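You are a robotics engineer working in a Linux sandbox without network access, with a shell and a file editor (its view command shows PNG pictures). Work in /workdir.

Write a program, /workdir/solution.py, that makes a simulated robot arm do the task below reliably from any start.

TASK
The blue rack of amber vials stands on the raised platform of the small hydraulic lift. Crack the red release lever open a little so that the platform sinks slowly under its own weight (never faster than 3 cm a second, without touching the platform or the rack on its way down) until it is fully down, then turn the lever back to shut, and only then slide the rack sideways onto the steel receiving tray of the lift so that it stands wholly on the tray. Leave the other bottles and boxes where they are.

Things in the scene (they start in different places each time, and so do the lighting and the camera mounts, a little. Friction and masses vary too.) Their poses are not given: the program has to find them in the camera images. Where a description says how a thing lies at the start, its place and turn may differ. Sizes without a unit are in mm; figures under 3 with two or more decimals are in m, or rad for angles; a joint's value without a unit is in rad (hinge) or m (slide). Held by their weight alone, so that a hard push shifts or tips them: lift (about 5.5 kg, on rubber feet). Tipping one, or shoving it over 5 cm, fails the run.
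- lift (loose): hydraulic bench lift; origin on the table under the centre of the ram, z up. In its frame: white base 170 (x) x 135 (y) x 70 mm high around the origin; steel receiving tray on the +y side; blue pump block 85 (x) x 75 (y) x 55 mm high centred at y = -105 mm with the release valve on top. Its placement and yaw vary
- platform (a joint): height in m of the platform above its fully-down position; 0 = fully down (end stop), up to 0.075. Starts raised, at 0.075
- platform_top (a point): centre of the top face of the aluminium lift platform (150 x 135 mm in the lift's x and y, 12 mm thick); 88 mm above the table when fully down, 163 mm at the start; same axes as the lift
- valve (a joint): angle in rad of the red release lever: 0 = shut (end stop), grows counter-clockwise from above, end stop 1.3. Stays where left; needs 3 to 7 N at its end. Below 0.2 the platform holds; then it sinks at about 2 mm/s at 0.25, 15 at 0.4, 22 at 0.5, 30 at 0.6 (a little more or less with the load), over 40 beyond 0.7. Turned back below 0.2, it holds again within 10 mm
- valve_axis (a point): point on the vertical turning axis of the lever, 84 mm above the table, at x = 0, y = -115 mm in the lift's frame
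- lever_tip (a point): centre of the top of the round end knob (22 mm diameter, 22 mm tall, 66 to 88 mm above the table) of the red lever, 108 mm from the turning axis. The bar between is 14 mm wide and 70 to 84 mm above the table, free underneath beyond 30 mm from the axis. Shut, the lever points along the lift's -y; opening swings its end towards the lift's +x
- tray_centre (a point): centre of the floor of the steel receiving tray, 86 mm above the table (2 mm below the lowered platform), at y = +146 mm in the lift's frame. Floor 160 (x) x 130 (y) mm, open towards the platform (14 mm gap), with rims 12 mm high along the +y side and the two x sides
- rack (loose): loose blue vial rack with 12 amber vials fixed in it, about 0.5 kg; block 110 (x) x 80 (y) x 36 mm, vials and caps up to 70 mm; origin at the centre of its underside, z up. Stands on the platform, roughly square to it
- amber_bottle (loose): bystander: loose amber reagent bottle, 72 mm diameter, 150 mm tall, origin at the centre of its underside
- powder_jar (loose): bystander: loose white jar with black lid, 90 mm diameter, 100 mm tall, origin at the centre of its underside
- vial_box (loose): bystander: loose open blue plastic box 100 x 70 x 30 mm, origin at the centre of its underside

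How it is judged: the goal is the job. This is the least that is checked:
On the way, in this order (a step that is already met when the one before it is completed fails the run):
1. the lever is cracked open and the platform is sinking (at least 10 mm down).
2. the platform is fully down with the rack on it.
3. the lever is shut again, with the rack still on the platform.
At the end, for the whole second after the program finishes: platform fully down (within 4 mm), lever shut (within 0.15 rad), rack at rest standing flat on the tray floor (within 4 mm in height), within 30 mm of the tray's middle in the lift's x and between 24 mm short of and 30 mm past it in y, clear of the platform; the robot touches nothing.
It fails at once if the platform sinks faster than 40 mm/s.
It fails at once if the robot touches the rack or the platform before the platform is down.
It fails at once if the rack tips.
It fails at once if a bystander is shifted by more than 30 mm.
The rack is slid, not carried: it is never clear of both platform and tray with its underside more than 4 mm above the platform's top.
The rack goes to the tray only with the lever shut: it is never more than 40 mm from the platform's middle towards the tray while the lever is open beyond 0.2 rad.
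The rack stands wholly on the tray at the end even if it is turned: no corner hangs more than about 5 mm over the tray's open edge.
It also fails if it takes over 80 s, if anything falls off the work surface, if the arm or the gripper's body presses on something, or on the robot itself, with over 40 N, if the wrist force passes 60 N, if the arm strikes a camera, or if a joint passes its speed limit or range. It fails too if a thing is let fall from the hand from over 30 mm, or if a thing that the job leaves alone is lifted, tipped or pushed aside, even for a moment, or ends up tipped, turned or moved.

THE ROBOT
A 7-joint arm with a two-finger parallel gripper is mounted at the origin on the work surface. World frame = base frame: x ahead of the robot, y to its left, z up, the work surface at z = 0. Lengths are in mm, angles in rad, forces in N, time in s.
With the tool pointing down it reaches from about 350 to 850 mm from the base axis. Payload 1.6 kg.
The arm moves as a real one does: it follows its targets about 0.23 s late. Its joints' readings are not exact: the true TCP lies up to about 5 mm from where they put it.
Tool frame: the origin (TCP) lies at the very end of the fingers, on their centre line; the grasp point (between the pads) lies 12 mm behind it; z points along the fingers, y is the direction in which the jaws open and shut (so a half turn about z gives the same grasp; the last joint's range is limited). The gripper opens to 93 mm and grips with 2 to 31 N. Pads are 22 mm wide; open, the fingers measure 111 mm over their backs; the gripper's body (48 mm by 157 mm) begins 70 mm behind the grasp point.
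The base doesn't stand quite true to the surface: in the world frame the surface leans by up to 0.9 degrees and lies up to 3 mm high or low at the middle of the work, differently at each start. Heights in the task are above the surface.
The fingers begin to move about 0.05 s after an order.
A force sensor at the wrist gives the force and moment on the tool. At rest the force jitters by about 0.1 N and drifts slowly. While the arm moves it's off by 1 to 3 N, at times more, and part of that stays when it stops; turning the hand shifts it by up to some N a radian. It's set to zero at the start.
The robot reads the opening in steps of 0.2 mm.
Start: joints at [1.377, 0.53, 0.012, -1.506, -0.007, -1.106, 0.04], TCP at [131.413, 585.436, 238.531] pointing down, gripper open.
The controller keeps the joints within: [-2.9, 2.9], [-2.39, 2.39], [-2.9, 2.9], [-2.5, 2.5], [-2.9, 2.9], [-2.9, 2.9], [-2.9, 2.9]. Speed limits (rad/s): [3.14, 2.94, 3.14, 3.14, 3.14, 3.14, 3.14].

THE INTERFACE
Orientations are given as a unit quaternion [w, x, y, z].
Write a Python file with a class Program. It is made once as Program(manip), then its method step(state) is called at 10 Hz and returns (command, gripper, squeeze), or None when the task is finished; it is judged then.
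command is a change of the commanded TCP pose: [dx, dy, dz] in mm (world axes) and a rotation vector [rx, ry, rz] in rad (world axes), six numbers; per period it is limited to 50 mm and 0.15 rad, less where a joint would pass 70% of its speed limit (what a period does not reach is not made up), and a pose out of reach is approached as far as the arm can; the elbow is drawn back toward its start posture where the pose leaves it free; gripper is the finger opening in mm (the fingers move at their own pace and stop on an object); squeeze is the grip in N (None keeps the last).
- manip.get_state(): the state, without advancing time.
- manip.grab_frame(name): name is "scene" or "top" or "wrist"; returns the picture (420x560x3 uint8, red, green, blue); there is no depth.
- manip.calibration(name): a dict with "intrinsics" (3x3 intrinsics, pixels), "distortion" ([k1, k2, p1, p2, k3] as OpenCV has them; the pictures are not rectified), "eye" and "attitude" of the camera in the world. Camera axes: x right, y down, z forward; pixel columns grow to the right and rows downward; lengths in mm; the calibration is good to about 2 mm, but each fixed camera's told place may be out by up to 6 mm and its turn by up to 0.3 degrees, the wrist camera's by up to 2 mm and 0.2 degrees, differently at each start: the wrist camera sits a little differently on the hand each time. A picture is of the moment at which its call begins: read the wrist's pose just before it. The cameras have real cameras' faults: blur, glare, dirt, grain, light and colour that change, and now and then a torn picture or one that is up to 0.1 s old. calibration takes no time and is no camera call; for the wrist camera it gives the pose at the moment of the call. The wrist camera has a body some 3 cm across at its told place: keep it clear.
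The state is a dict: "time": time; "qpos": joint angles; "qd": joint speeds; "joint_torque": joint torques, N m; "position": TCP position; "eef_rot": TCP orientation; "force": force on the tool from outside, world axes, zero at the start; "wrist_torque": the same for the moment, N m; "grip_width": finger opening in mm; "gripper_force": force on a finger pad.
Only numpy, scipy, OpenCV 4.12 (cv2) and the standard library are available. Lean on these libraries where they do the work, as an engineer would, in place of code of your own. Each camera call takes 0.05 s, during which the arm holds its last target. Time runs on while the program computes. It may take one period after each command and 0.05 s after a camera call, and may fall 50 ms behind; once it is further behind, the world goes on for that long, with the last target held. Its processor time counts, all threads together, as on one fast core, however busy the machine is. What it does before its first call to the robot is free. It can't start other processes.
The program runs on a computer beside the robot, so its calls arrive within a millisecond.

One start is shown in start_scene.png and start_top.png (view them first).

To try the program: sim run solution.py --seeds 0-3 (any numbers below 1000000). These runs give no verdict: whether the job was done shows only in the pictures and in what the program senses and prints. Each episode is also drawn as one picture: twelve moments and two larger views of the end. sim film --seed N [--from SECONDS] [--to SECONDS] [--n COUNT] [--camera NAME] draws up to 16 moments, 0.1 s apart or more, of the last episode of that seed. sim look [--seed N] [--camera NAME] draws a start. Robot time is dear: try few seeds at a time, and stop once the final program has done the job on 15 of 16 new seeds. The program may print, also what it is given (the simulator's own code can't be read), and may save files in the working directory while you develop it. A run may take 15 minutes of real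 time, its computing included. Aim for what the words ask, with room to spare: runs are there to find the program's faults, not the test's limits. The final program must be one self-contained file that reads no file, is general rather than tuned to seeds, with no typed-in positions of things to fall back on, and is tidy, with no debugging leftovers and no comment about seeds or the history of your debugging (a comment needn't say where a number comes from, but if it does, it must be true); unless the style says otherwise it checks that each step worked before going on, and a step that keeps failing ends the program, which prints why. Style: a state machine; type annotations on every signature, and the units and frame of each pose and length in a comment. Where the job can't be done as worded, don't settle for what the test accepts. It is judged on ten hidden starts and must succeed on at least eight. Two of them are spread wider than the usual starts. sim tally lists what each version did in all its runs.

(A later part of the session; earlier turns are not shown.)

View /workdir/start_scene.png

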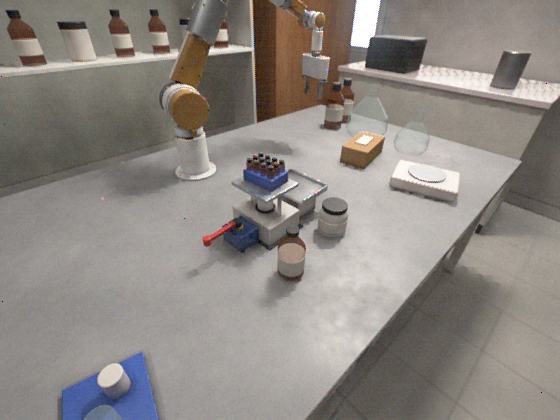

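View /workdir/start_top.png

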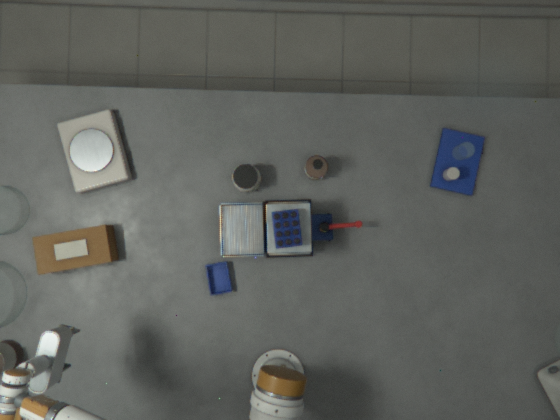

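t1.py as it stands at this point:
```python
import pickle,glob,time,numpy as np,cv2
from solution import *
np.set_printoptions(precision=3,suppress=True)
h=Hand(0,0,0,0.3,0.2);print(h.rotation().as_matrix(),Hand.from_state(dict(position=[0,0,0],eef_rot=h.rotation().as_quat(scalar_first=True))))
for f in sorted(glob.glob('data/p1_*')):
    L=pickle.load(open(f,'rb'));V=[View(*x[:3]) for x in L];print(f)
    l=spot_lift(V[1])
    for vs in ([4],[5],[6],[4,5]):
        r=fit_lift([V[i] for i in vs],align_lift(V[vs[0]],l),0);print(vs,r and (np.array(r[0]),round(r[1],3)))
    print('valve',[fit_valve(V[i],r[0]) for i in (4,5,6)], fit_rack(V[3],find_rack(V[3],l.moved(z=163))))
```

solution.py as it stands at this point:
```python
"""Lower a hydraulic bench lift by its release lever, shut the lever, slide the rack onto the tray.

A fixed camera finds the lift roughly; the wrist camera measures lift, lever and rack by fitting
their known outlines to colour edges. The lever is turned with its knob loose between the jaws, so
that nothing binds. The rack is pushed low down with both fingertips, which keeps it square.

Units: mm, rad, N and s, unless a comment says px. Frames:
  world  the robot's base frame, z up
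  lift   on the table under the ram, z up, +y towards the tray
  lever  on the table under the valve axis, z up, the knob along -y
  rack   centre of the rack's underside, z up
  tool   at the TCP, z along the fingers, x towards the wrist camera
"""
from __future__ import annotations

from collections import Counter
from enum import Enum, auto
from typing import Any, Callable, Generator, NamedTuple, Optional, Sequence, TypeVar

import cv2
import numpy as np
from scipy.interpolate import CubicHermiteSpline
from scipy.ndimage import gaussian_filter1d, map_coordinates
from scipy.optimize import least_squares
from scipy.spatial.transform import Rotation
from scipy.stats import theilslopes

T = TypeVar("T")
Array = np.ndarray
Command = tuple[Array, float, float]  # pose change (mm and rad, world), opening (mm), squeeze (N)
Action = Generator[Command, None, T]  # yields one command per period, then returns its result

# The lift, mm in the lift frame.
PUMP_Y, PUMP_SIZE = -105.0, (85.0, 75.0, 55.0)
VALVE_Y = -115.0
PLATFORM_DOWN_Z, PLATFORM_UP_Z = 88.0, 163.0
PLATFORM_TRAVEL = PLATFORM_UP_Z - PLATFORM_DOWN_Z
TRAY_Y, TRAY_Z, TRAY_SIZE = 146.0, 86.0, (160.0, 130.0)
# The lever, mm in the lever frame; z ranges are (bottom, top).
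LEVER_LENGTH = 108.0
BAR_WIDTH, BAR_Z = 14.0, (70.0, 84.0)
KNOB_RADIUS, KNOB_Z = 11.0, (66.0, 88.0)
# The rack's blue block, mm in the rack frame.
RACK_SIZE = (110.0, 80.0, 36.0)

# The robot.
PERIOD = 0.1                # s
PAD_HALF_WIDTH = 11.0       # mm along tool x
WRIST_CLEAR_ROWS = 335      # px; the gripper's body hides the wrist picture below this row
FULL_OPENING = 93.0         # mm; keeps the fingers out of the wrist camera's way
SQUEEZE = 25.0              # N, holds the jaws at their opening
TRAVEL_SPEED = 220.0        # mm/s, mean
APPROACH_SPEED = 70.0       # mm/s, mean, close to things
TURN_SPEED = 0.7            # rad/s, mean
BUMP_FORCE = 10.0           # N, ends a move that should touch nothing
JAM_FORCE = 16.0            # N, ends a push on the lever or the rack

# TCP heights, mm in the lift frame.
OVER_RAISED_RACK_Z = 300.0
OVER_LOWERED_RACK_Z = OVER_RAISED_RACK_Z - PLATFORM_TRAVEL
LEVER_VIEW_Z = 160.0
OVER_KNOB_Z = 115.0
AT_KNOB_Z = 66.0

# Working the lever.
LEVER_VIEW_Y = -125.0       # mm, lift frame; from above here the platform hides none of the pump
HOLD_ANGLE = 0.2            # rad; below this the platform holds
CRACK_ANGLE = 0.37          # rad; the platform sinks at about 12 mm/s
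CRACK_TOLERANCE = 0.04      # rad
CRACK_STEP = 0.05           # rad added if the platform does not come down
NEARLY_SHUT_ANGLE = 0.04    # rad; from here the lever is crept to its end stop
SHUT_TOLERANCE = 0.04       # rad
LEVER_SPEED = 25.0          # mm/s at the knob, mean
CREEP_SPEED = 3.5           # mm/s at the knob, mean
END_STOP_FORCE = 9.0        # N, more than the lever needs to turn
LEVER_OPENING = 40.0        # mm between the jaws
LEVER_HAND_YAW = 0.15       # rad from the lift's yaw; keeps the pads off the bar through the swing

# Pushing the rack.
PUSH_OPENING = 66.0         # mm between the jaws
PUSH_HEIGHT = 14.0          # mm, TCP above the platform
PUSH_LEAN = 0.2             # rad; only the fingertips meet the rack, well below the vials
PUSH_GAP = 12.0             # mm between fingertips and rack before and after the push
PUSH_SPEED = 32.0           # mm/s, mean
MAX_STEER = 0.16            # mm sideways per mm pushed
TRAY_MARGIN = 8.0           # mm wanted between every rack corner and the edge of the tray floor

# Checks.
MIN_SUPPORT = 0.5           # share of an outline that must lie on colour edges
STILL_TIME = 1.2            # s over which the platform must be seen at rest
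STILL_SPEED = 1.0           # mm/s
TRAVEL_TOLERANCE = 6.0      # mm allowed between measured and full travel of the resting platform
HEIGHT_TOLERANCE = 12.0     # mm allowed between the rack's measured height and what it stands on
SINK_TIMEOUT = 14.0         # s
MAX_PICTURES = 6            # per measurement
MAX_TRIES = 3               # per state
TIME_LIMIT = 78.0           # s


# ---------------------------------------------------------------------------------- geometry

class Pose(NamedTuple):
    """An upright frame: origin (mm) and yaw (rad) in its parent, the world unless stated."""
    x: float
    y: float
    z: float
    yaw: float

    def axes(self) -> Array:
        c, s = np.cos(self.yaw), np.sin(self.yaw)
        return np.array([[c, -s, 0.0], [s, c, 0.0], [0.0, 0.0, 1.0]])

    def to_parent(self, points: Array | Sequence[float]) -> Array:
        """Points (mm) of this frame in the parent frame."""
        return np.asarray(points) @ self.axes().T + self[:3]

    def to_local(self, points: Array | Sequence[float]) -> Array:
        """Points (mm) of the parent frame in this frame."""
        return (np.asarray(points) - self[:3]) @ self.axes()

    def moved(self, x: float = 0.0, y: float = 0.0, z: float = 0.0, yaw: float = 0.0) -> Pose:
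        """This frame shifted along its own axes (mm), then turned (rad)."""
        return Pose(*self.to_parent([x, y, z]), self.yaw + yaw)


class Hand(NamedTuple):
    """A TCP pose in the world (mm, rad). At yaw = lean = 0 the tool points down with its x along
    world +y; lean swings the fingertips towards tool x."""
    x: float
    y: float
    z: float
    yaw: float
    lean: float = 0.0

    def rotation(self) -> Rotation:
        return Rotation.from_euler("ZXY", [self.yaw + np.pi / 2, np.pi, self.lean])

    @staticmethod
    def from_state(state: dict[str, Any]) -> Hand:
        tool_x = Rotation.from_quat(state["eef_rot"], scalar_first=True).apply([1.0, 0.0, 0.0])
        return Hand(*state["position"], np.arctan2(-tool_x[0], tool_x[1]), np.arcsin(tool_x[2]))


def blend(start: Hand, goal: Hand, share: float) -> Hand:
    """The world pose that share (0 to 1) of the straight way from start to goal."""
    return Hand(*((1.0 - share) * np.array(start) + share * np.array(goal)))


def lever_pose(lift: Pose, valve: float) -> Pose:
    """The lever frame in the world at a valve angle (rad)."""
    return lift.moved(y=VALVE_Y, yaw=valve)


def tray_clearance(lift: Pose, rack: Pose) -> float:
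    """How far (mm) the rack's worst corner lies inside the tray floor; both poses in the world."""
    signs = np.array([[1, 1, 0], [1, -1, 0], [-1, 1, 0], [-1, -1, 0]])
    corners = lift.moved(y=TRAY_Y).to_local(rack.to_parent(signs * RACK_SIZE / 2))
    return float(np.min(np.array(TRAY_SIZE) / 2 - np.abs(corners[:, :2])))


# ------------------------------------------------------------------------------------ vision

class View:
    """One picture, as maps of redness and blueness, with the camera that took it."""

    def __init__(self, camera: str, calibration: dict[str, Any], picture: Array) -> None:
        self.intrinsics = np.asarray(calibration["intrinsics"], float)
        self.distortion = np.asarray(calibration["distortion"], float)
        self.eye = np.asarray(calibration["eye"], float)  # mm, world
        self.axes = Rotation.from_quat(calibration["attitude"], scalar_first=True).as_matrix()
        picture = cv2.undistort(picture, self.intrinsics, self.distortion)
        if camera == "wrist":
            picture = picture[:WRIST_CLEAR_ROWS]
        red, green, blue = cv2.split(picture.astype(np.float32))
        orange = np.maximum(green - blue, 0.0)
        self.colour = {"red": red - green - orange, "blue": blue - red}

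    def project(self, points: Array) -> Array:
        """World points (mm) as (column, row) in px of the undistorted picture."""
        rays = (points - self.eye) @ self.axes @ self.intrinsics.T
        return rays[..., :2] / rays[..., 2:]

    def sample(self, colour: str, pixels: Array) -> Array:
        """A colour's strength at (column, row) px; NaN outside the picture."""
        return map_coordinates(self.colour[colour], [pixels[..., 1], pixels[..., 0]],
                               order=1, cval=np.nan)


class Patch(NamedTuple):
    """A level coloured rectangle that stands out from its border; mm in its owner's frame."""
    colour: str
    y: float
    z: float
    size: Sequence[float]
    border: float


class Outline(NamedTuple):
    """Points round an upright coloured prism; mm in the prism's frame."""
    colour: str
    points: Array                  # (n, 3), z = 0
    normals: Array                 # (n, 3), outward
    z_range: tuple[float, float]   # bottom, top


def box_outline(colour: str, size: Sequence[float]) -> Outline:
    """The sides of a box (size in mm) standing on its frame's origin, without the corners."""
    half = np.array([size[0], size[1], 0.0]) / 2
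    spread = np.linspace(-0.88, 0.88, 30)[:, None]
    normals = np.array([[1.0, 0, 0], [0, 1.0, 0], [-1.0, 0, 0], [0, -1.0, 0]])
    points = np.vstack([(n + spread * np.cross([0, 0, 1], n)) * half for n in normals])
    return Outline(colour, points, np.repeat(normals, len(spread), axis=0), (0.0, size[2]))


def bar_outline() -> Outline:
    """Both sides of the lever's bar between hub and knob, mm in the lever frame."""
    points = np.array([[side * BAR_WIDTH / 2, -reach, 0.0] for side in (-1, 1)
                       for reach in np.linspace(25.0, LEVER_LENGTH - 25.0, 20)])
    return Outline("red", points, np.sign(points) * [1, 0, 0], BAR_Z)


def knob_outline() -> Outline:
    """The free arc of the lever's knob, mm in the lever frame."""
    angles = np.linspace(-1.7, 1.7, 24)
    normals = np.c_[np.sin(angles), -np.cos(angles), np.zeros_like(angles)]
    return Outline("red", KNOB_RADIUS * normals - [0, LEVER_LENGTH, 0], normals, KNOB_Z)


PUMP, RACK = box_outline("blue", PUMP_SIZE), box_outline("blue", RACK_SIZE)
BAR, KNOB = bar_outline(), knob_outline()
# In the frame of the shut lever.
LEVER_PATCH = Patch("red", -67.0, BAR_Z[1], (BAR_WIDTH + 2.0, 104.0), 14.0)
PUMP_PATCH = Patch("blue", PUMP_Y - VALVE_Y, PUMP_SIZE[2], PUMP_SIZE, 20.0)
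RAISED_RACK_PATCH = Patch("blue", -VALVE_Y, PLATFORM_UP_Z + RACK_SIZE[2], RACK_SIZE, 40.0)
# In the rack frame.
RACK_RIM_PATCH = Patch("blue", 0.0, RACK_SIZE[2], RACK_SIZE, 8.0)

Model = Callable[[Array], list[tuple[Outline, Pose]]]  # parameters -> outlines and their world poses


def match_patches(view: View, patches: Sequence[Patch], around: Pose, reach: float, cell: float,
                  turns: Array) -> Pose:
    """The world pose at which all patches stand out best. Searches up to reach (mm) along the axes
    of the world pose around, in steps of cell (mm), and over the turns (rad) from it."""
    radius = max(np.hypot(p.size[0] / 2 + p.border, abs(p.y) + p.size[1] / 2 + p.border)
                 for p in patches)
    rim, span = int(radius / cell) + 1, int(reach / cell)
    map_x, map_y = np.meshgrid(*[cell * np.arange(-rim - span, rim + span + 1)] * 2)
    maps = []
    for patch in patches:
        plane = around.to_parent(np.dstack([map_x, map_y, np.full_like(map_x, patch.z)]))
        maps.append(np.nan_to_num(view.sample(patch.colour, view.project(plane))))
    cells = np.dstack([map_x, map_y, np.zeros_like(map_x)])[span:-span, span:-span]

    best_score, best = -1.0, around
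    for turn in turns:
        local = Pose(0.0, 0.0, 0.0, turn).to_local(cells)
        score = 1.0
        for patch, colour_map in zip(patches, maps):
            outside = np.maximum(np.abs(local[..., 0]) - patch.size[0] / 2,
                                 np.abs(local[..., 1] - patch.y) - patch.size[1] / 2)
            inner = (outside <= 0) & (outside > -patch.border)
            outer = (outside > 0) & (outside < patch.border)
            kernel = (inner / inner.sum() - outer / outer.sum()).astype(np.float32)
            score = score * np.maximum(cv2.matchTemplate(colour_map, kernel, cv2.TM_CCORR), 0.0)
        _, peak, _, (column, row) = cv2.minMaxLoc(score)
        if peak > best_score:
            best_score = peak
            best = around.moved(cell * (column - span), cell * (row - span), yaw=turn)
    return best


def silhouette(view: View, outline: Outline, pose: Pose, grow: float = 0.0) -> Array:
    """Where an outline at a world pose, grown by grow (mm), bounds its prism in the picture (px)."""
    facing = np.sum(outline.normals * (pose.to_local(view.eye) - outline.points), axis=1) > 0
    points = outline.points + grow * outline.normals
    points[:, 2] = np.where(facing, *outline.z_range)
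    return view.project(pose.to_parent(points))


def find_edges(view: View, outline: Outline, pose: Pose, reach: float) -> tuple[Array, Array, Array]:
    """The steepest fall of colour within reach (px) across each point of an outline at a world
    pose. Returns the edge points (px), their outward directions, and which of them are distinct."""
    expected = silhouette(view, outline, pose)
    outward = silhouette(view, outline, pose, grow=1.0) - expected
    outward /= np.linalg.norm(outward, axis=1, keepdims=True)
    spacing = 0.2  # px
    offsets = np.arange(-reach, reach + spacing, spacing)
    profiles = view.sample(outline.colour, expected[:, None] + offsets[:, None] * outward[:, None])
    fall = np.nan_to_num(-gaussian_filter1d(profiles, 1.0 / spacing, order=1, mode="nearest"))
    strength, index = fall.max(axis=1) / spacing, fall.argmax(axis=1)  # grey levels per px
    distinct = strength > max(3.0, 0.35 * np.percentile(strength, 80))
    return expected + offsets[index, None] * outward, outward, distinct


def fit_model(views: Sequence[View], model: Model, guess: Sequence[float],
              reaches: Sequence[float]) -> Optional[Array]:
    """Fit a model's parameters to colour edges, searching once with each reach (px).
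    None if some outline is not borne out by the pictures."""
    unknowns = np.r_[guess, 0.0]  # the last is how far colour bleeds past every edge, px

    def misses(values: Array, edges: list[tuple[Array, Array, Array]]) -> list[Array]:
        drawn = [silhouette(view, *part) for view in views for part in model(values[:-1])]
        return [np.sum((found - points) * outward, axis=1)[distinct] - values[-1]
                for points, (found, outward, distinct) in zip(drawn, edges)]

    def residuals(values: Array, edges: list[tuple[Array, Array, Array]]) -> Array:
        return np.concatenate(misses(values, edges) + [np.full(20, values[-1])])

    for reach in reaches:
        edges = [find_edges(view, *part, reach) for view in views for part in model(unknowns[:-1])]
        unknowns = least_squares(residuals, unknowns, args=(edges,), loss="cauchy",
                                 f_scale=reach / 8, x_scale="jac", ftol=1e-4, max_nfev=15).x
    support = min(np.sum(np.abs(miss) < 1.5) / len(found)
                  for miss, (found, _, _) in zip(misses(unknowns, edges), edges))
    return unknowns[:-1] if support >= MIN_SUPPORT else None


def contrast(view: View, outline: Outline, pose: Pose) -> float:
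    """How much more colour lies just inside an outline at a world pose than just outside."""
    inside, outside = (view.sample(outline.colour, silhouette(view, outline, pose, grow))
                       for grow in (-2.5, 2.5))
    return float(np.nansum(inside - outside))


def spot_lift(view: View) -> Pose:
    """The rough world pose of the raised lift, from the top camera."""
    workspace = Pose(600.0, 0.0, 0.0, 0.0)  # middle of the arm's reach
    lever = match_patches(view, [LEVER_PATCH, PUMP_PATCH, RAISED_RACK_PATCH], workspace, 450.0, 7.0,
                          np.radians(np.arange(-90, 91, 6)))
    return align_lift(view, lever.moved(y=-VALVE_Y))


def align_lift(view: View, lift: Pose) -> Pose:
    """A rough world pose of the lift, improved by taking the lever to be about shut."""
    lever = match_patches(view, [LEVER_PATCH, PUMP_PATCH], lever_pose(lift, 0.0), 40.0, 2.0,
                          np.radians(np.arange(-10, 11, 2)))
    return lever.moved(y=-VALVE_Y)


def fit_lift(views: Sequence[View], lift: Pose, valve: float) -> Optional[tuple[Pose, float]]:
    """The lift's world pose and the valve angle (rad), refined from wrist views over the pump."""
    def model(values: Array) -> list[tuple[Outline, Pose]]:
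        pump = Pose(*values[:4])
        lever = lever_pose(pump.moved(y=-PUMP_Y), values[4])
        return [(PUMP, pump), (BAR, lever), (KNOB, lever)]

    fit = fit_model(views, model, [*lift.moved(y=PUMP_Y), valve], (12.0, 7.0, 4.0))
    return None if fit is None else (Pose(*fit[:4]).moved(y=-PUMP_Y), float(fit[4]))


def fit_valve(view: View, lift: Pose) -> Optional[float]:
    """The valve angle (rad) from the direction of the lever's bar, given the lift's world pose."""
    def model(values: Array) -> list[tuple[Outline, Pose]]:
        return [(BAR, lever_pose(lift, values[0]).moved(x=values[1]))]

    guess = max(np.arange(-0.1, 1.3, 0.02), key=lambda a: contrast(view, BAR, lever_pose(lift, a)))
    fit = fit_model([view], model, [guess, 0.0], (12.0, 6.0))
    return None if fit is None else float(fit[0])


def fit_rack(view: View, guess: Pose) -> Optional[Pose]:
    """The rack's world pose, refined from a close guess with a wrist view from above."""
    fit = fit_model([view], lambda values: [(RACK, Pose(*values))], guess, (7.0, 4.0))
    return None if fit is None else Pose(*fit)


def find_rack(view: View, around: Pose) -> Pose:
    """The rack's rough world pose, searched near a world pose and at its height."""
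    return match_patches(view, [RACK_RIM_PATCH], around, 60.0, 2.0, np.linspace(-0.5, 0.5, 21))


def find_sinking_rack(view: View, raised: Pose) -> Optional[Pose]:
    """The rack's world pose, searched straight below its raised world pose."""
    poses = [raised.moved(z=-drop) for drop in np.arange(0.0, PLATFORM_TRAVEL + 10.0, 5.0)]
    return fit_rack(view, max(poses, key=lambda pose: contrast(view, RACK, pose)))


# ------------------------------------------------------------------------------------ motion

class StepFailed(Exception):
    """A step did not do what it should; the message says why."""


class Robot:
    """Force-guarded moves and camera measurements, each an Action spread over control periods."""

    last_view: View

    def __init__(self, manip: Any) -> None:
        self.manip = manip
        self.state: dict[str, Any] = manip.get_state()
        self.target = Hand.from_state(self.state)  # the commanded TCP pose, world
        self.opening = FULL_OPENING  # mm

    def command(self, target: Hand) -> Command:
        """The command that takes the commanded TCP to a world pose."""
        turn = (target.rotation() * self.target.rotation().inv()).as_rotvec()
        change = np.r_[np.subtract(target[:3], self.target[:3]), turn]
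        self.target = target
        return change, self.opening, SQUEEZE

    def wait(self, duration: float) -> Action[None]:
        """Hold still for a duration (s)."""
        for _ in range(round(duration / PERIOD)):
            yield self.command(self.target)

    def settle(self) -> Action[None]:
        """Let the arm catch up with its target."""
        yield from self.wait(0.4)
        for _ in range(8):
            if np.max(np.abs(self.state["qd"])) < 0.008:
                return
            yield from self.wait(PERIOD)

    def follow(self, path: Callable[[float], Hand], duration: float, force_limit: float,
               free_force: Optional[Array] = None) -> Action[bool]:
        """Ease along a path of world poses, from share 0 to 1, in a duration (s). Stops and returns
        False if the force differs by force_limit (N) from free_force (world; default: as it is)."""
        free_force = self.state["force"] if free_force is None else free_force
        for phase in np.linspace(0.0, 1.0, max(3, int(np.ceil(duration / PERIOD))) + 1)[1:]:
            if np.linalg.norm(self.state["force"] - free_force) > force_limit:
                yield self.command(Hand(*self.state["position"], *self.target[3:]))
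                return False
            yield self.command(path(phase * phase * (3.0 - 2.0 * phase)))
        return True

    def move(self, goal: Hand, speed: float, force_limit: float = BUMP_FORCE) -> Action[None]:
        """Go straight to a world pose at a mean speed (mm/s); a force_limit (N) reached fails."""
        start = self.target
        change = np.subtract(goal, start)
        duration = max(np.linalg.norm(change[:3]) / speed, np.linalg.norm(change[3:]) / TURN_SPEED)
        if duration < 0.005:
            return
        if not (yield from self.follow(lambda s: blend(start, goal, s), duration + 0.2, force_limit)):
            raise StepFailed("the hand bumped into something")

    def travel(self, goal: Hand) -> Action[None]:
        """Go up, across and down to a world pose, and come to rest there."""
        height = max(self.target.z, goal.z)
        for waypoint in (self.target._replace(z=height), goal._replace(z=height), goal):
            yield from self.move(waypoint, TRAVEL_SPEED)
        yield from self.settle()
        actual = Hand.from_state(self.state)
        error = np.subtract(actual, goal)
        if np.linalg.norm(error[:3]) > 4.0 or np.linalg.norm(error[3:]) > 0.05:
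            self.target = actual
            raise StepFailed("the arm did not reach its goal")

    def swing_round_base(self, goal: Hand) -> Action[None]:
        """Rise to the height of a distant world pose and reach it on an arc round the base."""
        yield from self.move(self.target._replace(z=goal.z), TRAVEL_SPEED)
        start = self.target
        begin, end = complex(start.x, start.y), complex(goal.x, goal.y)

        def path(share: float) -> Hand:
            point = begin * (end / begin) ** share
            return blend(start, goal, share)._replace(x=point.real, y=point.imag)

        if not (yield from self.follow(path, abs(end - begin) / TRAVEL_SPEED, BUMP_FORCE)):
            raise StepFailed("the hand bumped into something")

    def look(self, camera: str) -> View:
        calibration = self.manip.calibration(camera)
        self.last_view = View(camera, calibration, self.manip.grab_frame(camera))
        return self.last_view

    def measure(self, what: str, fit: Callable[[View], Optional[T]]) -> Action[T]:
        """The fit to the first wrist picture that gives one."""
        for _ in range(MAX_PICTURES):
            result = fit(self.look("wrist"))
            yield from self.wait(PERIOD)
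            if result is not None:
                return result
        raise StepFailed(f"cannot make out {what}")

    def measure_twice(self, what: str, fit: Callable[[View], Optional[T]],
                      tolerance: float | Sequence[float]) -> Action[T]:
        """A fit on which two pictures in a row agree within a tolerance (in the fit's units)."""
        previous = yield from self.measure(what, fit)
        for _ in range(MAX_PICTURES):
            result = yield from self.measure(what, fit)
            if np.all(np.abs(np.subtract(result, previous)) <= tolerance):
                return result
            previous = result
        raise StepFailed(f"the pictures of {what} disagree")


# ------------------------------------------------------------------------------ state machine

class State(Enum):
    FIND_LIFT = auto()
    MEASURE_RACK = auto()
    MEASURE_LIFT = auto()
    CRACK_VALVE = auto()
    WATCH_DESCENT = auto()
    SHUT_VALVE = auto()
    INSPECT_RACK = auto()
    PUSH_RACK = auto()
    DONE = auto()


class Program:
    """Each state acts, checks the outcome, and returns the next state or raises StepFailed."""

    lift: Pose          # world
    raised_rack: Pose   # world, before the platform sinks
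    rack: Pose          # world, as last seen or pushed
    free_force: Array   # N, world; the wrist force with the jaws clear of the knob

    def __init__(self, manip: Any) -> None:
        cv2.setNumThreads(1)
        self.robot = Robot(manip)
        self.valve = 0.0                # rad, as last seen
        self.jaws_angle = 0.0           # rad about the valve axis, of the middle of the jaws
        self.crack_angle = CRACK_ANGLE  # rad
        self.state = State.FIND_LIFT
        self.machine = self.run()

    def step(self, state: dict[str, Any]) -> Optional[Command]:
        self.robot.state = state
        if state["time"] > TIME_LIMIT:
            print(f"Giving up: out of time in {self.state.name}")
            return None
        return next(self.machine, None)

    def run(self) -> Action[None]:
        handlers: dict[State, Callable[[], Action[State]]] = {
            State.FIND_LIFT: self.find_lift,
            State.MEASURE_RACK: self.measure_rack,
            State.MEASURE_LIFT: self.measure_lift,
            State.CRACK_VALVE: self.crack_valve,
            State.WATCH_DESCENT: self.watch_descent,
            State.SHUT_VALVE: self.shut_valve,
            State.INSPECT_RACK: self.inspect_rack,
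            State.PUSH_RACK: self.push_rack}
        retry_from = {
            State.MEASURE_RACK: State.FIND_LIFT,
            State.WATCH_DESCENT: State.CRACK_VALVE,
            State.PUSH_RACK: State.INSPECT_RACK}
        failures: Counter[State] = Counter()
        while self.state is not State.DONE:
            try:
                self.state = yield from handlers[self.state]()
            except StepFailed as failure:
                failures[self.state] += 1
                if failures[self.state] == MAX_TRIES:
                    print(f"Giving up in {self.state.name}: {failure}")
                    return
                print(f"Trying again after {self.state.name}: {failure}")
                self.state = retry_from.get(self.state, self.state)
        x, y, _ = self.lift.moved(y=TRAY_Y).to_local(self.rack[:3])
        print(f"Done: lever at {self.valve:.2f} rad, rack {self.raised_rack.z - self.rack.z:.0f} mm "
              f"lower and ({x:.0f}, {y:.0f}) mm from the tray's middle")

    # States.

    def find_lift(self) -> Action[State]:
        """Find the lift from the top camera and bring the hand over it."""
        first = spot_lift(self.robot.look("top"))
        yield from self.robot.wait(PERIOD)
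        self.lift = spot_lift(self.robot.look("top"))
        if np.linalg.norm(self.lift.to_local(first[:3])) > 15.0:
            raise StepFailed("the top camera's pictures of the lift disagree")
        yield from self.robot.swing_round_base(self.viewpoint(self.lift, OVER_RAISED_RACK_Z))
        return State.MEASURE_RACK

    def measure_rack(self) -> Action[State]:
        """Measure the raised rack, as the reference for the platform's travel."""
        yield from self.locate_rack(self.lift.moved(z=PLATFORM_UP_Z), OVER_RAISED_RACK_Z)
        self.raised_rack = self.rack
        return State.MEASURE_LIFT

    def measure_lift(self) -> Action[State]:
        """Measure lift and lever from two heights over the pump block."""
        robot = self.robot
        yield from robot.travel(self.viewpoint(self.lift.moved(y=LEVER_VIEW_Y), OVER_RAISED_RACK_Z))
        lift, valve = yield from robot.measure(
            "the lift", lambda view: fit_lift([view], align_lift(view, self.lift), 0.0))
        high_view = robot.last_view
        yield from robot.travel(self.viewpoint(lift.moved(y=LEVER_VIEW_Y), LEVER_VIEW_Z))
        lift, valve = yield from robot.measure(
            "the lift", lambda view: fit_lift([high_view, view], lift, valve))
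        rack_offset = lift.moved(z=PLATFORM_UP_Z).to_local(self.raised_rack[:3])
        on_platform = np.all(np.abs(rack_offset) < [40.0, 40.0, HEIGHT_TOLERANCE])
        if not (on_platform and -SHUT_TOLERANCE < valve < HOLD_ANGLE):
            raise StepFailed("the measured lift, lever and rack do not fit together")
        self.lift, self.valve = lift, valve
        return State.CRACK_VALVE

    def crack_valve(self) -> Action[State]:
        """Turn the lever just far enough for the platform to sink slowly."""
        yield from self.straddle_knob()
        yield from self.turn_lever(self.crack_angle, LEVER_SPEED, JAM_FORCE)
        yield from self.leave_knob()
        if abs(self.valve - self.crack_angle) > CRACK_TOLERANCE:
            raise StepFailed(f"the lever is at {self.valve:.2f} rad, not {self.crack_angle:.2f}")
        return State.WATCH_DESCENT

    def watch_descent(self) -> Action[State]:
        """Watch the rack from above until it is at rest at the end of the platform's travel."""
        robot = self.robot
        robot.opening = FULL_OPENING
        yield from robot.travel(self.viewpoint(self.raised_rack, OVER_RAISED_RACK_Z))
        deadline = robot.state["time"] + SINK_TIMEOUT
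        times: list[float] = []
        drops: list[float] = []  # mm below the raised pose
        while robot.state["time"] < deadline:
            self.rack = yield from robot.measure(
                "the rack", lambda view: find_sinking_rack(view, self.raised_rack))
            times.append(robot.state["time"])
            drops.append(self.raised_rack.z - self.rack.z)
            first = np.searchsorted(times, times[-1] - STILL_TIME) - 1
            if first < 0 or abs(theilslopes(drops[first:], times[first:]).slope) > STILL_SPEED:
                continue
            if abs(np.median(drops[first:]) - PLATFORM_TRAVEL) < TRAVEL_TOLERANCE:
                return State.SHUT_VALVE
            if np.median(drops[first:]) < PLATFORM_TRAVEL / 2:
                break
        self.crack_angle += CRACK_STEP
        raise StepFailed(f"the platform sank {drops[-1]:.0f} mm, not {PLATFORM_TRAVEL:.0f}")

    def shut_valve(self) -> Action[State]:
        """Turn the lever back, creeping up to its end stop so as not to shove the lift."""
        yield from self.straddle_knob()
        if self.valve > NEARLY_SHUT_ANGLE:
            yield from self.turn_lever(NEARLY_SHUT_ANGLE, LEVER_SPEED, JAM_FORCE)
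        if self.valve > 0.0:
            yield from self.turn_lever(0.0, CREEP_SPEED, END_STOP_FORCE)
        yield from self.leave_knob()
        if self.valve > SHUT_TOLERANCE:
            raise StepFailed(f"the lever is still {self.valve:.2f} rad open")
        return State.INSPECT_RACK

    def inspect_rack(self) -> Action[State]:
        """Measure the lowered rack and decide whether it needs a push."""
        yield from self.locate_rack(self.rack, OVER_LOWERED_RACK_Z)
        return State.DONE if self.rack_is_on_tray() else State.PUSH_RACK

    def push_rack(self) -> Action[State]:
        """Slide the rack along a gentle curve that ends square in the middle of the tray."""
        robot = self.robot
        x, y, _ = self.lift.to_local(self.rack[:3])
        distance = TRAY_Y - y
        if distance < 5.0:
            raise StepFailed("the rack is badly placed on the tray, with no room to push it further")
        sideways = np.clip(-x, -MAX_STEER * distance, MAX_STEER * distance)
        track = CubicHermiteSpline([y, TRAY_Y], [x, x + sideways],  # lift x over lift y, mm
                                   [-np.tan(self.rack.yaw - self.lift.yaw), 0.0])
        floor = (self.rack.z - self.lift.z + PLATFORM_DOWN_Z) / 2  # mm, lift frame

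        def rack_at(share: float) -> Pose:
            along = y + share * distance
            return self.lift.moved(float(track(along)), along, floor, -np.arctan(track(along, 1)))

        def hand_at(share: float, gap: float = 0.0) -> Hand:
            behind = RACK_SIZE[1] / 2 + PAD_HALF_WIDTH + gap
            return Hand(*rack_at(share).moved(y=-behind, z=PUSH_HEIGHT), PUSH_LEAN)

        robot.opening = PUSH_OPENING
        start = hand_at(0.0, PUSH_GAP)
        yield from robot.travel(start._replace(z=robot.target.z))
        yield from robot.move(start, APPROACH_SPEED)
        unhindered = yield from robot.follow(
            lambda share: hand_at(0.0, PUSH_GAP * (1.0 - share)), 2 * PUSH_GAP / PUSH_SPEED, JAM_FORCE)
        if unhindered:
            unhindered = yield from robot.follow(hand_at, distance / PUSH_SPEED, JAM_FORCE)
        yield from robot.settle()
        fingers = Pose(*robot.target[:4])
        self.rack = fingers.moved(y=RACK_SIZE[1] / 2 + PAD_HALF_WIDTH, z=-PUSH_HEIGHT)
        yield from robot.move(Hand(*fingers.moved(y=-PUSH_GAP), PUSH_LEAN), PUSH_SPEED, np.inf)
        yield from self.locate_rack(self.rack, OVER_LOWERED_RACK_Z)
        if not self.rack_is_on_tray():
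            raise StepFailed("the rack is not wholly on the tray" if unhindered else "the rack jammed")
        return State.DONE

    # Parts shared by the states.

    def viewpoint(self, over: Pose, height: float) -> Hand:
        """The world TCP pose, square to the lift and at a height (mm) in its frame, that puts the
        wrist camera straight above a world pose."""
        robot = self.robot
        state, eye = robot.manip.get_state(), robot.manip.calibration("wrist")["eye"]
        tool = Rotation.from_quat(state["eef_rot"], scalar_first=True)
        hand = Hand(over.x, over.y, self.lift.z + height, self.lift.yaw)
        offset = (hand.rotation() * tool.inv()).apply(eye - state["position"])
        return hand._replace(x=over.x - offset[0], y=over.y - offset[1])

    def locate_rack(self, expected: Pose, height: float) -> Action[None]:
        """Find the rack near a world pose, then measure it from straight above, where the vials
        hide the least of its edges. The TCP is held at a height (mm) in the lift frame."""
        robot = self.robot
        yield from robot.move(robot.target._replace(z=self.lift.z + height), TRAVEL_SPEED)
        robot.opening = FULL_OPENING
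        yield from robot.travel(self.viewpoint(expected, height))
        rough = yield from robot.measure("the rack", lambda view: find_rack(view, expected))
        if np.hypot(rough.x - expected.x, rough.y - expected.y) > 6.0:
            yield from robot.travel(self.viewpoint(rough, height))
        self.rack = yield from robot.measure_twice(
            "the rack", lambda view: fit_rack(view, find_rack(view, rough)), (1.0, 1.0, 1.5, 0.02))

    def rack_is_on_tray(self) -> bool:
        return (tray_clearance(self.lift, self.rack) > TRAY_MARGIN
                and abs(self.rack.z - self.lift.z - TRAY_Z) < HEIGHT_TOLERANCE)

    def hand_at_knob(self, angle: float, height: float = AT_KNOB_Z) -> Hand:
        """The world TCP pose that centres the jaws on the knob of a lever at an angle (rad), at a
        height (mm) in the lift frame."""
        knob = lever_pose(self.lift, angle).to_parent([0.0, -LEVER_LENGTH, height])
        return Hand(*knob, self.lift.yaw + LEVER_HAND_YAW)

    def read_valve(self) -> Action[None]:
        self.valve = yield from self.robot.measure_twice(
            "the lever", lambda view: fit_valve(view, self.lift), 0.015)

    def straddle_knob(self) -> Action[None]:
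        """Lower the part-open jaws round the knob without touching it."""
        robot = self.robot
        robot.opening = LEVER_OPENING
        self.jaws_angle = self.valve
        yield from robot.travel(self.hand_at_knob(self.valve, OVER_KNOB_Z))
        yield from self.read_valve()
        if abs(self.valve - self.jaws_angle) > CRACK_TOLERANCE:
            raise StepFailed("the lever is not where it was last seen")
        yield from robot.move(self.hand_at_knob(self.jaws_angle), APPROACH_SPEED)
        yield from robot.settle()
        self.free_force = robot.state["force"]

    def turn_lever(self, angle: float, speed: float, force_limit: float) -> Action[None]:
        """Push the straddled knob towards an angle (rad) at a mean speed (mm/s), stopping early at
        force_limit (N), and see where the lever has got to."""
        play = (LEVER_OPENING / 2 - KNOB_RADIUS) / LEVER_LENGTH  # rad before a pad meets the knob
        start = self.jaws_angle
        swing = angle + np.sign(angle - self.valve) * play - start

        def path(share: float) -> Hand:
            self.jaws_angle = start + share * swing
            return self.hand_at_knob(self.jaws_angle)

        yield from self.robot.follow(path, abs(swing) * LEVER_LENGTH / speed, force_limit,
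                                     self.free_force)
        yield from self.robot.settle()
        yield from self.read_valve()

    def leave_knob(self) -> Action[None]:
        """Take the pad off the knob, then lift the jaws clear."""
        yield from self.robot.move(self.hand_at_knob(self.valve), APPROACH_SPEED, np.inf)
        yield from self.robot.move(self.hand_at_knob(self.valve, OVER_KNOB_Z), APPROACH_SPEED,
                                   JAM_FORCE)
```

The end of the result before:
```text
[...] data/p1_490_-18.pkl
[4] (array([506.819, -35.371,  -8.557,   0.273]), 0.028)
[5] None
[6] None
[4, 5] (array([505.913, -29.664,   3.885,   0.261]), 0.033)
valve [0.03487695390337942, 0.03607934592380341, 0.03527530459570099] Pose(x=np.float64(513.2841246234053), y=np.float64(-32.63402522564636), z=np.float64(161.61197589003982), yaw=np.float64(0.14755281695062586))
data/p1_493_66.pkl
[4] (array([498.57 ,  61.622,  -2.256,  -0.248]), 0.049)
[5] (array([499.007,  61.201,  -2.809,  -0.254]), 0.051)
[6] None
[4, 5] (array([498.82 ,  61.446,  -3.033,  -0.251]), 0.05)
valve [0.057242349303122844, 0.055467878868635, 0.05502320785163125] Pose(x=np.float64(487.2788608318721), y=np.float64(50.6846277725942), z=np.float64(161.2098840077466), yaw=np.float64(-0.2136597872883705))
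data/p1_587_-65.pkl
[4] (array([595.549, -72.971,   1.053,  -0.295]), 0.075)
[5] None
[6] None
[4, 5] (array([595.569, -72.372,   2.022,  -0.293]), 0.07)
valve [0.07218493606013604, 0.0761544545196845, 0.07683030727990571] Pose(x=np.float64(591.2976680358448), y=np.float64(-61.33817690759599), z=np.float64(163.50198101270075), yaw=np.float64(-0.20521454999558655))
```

```bash
cd /workdir; cat > t2.py <<'E'
import pickle,glob,time,numpy as np,cv2
import solution as S
from solution import *
np.set_printoptions(precision=1,suppress=True,linewidth=220)
rows=[]
for f in sorted(glob.glob('data/p1_*')):
    L=pickle.load(open(f,'rb'));V=[View(*x[:3]) for x in L];print(f)
    l=spot_lift(V[1])
    al=[align_lift(V[i],l) for i in (4,5,6)]
    l,va=fit_lift(V[4:6],al[0],0);ims=[]
    for i in (4,5,6):
        a=al[i-4];print(i,'eye',l.to_local(V[i].eye),'align',l.to_local(a[:3]),round(a.yaw-l.yaw,3), fit_lift([V[i]],l,va) is not None)
        im=cv2.undistort(L[i][2],V[i].intrinsics,V[i].distortion)[:300,180:380,::-1];im=cv2.resize(im,None,fx=3,fy=3,interpolation=cv2.INTER_CUBIC)
        for p in [(PUMP,l.moved(y=-105)),(BAR,lever_pose(l,va)),(KNOB,lever_pose(l,va))]:
            e,o,d=find_edges(V[i],*p,7);m=np.sum((e-silhouette(V[i],*p))*o,1);m[~d]=np.nan
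            print('  ',m[::3])
            for q in e[d]: cv2.circle(im,tuple(np.round((q-[180,0])*3+1).astype(int)),1,(0,255,0),-1)
        ims.append(im)
    rows.append(np.hstack(ims))
cv2.imwrite('m.png',np.vstack(rows[::2]))
E
python3 t2.py
```

View /workdir/m.png

```text
data/p1_490_-18.pkl
4 eye [ -9.  -57.8 449.1] align [-0.8 -0.4 -3.9] 0.018 True
   [-0.6  0.  -0.4  0.  -0.2 -0.4 -0.6 -0.8 -0.4 -0.4 -4.2 -4.4 -4.2 -4.2 -4.2 -4.4 -5.  -4.4 -4.6 -4.4  nan -1.  -0.8 -0.8 -1.  -1.  -1.  -1.  -1.  -1.  -1.4 -1.2 -1.2 -1.  -1.  -6.   nan -0.8 -1.  -1.2]
   [-0.8 -0.6 -0.8 -0.8 -0.8 -1.  -1.   0.4  0.4  0.2  0.2  0.2  0.2  0.2]
   [-1.8 -1.  -1.  -0.8 -0.6  0.   0.4  0.6]
5 eye [  -6.2 -118.7  319.8] align [-0.9  1.6 -3.9] 0.018 False
   [-1.8 -1.6 -1.6 -1.6 -2.  -2.  -2.2 -2.2 -1.8 -1.8  nan  4.2  nan  3.8  4.   4.2  4.   nan  nan  nan  nan -1.  -0.8 -0.8 -0.8 -0.8 -0.8 -1.  -0.8 -1.  -1.2 -1.  -0.8 -0.6  nan  nan  nan -0.8 -1.2 -1. ]
   [-0.2 -0.2 -0.2 -0.2 -0.4 -0.6 -0.4 -1.2 -1.2 -1.  -0.8 -1.  -0.8 -1. ]
   [-1.  -0.4 -0.2 -0.4 -0.2 -0.2  0.  -0.2]
6 eye [  -5.1 -141.5  269.2] align [-2.6 -2.5 -3.9] 0.018 False
   [-2.8 -2.8 -3.2 -3.  -3.4 -3.6 -3.6 -3.6 -3.4 -3.6  nan  nan  nan  nan  nan  nan  nan  nan  nan  nan  nan -1.  -0.8 -0.6 -1.  -1.  -1.  -0.8 -1.  -1.  -0.8 -0.2 -0.2 -0.6  nan  nan  nan  0.  -0.6 -0.8]
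   [ 0.6  0.4  0.4  0.2  0.  -0.2 -0.2 -1.8 -1.4 -1.8 -1.6 -1.8 -2.  -1.8]
   [-0.4  0.2  0.   0.  -0.2 -0.4 -0.6 -0.8]
data/p1_493_66.pkl
4 eye [ -2.6 -69.3 455.8] align [-3.5  1.7  3. ] 0.042 True
   [-0.6  0.  -0.4 -0.4 -0.2 -0.2 -0.4 -0.4 -0.2 -0.4 -0.4  0.   0.   0.  -0.6 -0.4  0.  -0.6 -0.8 -0.8 -0.4 -0.6 -0.8 -0.6 -0.6 -0.8 -0.4 -0.2 -0.6 -0.6 -1.8 -1.8 -1.2 -1.4  nan -6.2 -1.4 -1.4 -1.4 -1.4]
   [-0.4 -0.6 -0.4 -0.6 -0.6 -0.6 -0.8 -0.4 -0.2 -0.2 -0.2 -0.2  0.   0. ]
   [-1.4 -0.6 -0.4 -0.2  0.   0.2  0.4  0.2]
5 eye [   1.6 -129.9  326.8] align [-5.3 -0.5  3. ] 0.042 True
   [-0.8 -0.8 -0.4 -0.4 -0.4 -0.6 -0.6 -1.  -0.6 -0.6  nan  nan  nan  nan  5.4  nan  nan  nan  nan  5.6 -0.4 -0.4 -0.4 -0.6 -0.4 -0.2 -0.8 -0.8 -0.6 -0.4 -0.6 -0.8 -0.6 -0.4  nan  nan  nan -0.8  0.   0. ]
   [ 0.6 -0.2 -0.2 -0.4 -0.4 -0.2 -0.4 -1.  -0.8 -0.8 -0.6 -0.6 -0.8 -0.6]
   [-1.8  0.6  1.2  1.6  1.8  1.6  1.   0. ]
6 eye [   3.  -152.7  276.1] align [-4.7 -8.5  3. ] 0.042 False
   [-0.8 -0.8 -0.6 -0.8 -0.6 -0.8 -1.  -0.8 -0.6  nan  nan  nan  nan  nan  nan  nan  nan  nan  nan  nan  nan  nan  nan -1.  -0.4 -0.2 -0.6 -0.2 -0.4  0.  -3.4 -3.2 -3.4 -3.4  nan  nan  nan  nan -3.6 -3.8]
   [ 0.8  0.  -0.2  0.   0.2 -0.2  0.  -1.4 -1.4 -1.4 -1.2 -1.2 -1.2 -1. ]
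   [0.  1.4 2.6 3.  3.2 2.6 1.6 0. ]
data/p1_587_-65.pkl
4 eye [ -4.8 -67.8 450.1] align [-10.7  -0.6  -2. ] 0.084 True
   [-0.8 -0.4 -0.4 -0.4 -0.4 -0.4 -0.4 -0.4 -0.4 -0.2 -0.6 -0.6 -1.  -0.8 -0.8 -0.8 -0.8 -0.4 -0.6 -0.4 -0.8 -0.2 -0.2 -0.2 -0.2 -0.6 -0.4 -0.6 -0.6 -0.4 -1.2 -1.  -1.  -1.2  nan  nan  nan -0.8 -1.  -1. ]
   [ 0.8  0.6  0.  -0.2 -0.4 -0.4 -0.4  0.6  0.6  0.6  0.2  0.2  0.   0. ]
   [-1.  -0.2  0.   0.2  0.2  0.4  0.4  0.2]
5 eye [  -0.2 -128.6  321.5] align [-10.8   1.4  -2. ] 0.084 False
   [-1.2 -0.8 -0.4 -0.6 -0.8 -0.4 -0.4 -0.4 -0.2 -0.2  nan  nan  nan  nan  nan  nan  nan  nan  nan  nan -1.  -0.4  0.  -0.2 -0.4 -0.4 -0.8 -0.8 -1.  -0.8 -1.  -1.  -1.  -0.8  nan  nan  nan -0.4 -0.4 -0.8]
   [ 1.2  1.   0.8  0.  -0.2 -0.2 -0.2 -0.2  0.   0.  -0.4 -0.4 -0.4 -0.4]
   [-1.6  0.4  1.2  1.4  1.6  1.4  0.8  0. ]
6 eye [   1.5 -151.3  270.6] align [-10.5  -4.6  -2. ] 0.084 False
   [-1.2 -1.  -0.6 -0.8 -1.  -0.6 -0.6 -0.4 -1.   nan  nan  nan  nan  nan  nan  nan  nan  nan  nan  nan  nan  nan  nan -0.4 -0.4 -0.6 -0.6 -1.  -1.  -0.8 -4.2 -4.4 -4.4 -3.8  nan  nan  nan -3.4 -3.4 -3.4]
   [ 1.2  1.   1.4  0.4  0.  -0.2 -0.2 -0.2 -0.4 -0.6 -0.4 -0.6 -0.8 -0.8]
   [-0.2  0.8  2.   2.6  2.4  2.   1.  -0.4]
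```

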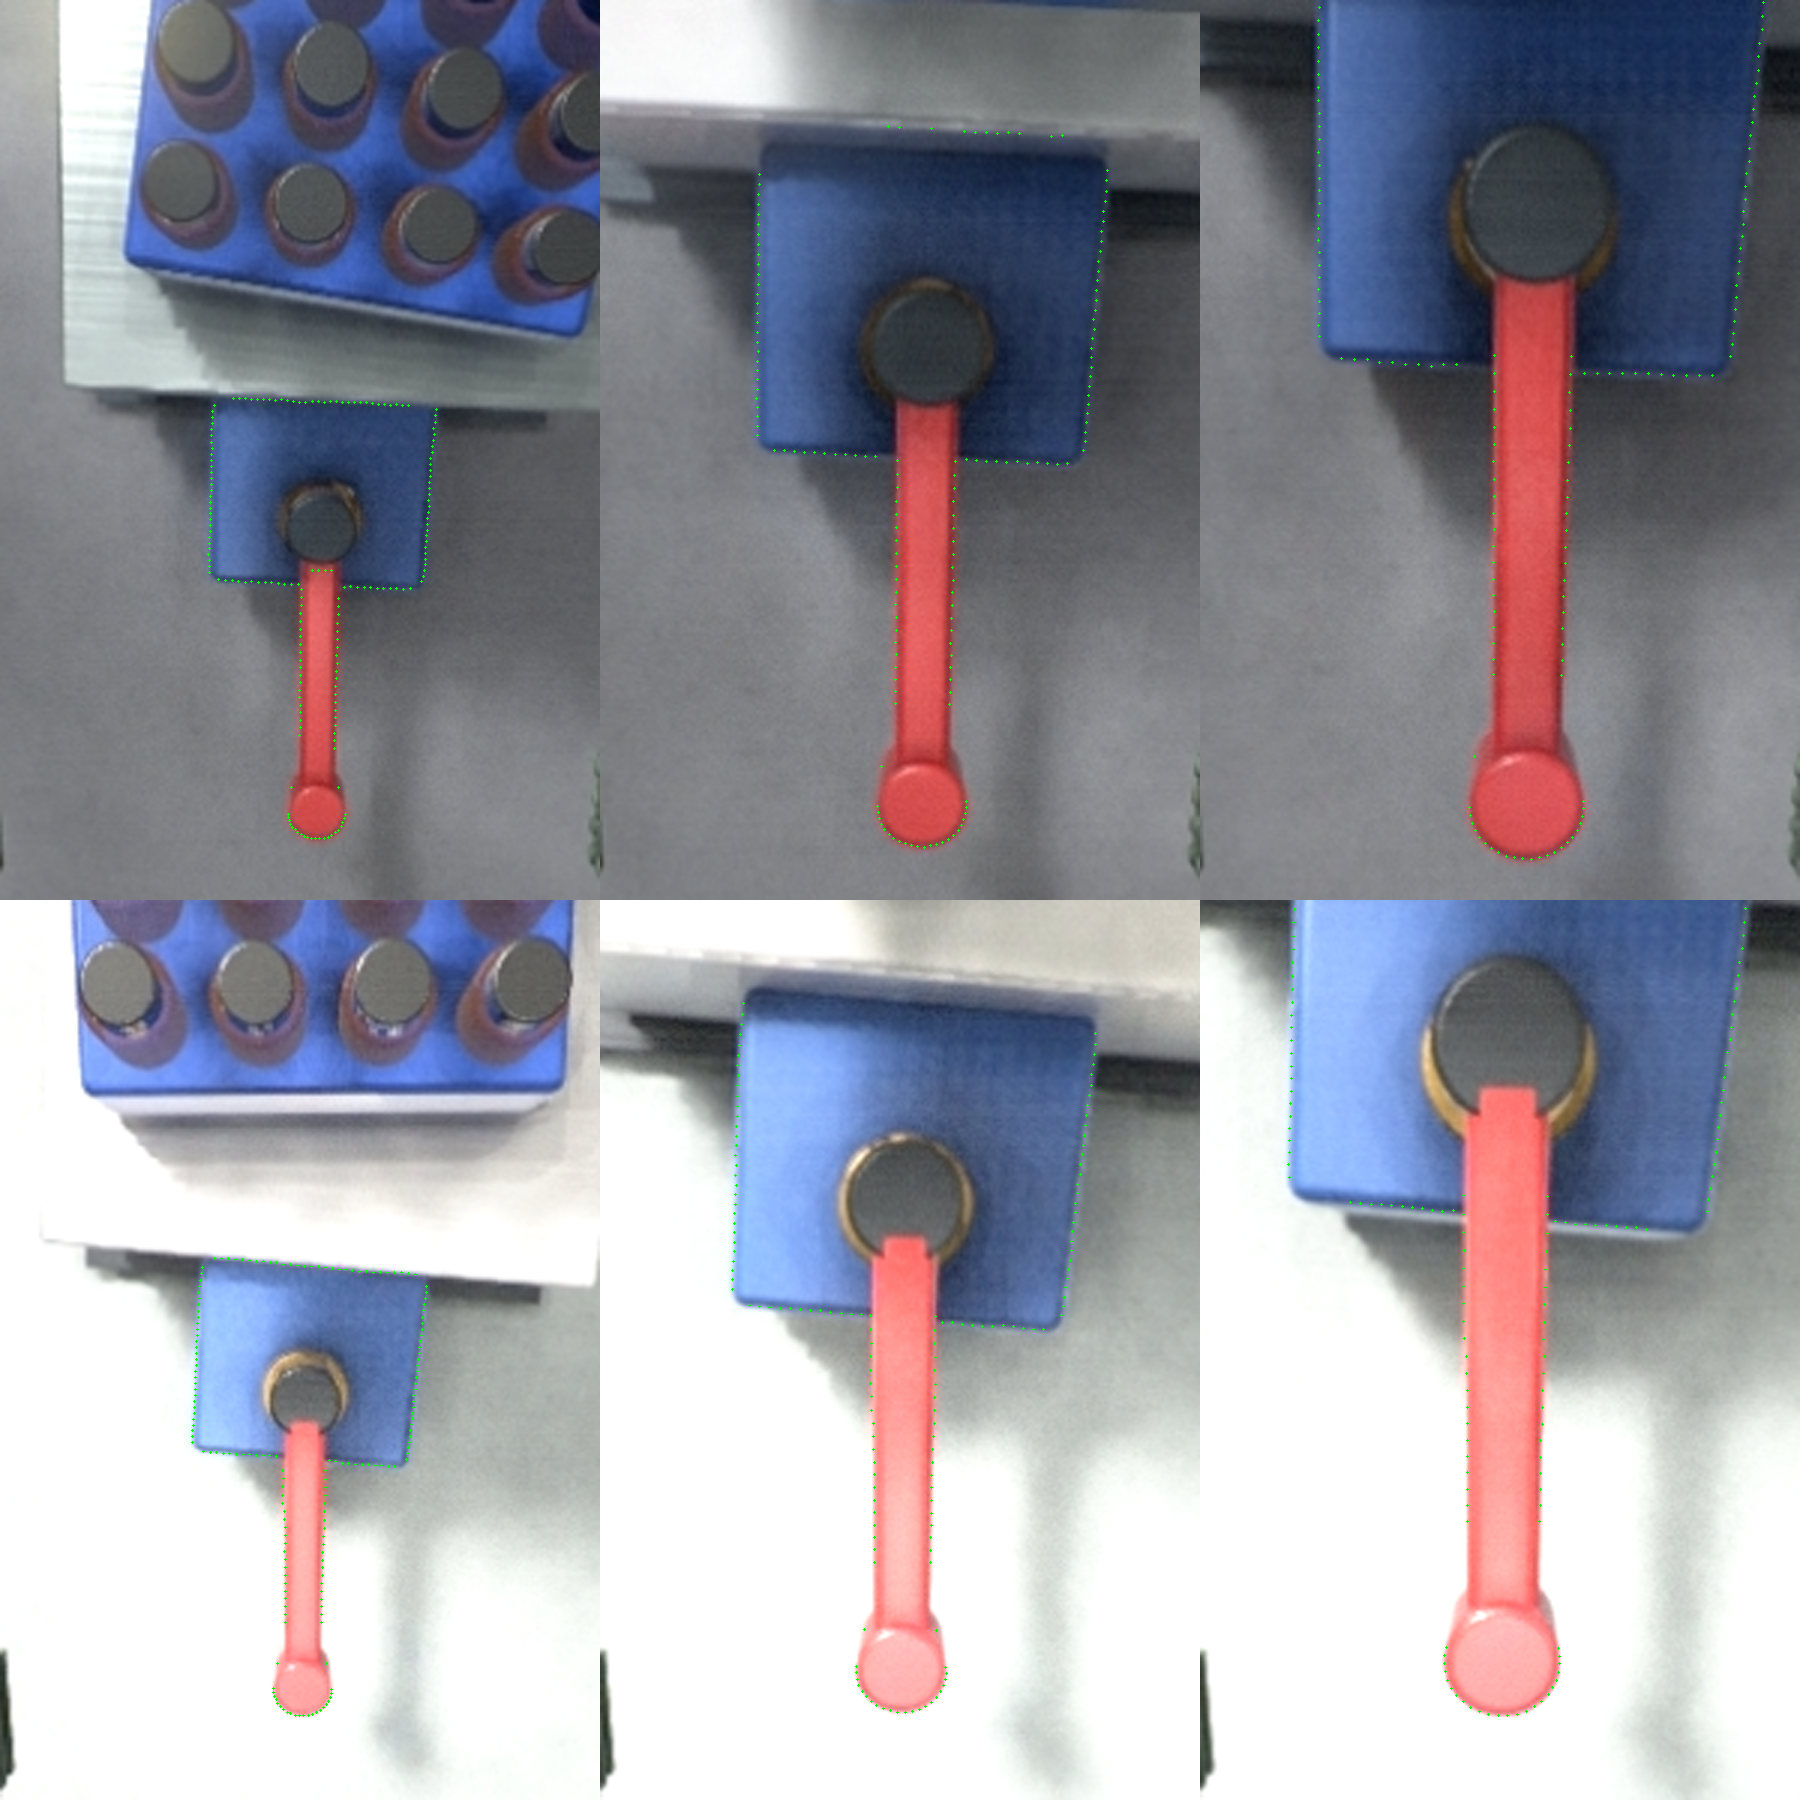

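```bash
cd /workdir; python3 - <<'E'
s=open('solution.py').read()
def rep(a,b):
    global s
    assert s.count(a)==1,a
    s=s.replace(a,b)
rep('''def bar_outline()''','''def pump_outline() -> Outline:
    """The pump block's sides, less what meets the base or lies under the shut lever; mm from the
    centre of its underside."""
    box = box_outline("blue", PUMP_SIZE)
    free = (box.normals[:, 1] <= 0) & (np.abs(box.points[:, 0]) > 0.75 * BAR_WIDTH)
    return box._replace(points=box.points[free], normals=box.normals[free])


def bar_outline()''')
rep('''PUMP, RACK = box_outline("blue", PUMP_SIZE), box_outline("blue", RACK_SIZE)
BAR, KNOB = bar_outline(), knob_outline()
''','''PUMP, BAR, KNOB, RACK = pump_outline(), bar_outline(), knob_outline(), box_outline("blue", RACK_SIZE)
''')
rep("def fit_model(views: Sequence[View],","def fit_model(view: View,")
rep("by the pictures.","by the picture.")
rep("[silhouette(view, *part) for view in views for","[silhouette(view, *part) for")
rep("reach) for view in views for","reach) for")
rep("def fit_lift(views: Sequence[View],","def fit_lift(view: View,")
rep("from wrist views over","from a wrist view over")
rep("fit_model(views,","fit_model(view,")
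s=s.replace("([view],","(view,")
rep("        high_view = robot.last_view\n","")
rep('''        lift, valve = yield from robot.measure(
            "the lift", lambda view: fit_lift([high_view, view], lift, valve))
''','''        lift, valve = yield from robot.measure_twice(
            "the lift", lambda view: fit_lift(view, lift, valve), (1.5, 1.5, 1.5, 0.008, 0.015))
''')
rep("np.abs(np.subtract(result, previous)) <= tolerance","np.abs(np.r_[result] - np.r_[previous]) <= tolerance")
rep("    last_view: View\n\n","")
rep('''        self.last_view = View(camera, calibration, self.manip.grab_frame(camera))
        return self.last_view
''','''        return View(camera, calibration, self.manip.grab_frame(camera))
''')
rep("Measure lift and lever from two heights over the pump block.","Measure lift and lever from high over the pump block, then again from close by.")
open('solution.py','w').write(s)
E
sed -i 's/for vs in .*/for vs in ([4],[6],[5]):/; s/fit_lift(\[V\[i\] for i in vs\]/fit_lift(V[vs[0]]/' t1.py; echo 'print(np.r_[r],np.r_[r[0]],np.r_[r[1]])' >> t1.py; python3 t1.py && cat solution.py dbg_tail.py > dbg.py && sim run dbg.py --seeds 0-1
```

```text
[[-0.29   0.955 -0.059]
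 [ 0.936  0.296  0.19 ]
 [ 0.199  0.    -0.98 ]] Hand(x=0, y=0, z=0, yaw=np.float64(0.30000000000000004), lean=np.float64(0.19999999999999998))
data/p1_490_-18.pkl
[4] (array([505.941, -29.45 ,   1.771,   0.264]), 0.034)
[6] None
[5] None
Traceback (most recent call last):
  File "/workdir/t1.py", line 10, in <module>
    print('valve',[fit_valve(V[i],r[0]) for i in (4,5,6)], fit_rack(V[3],find_rack(V[3],l.moved(z=163))))
                                  ~^^^
TypeError: 'NoneType' object is not subscriptable
```

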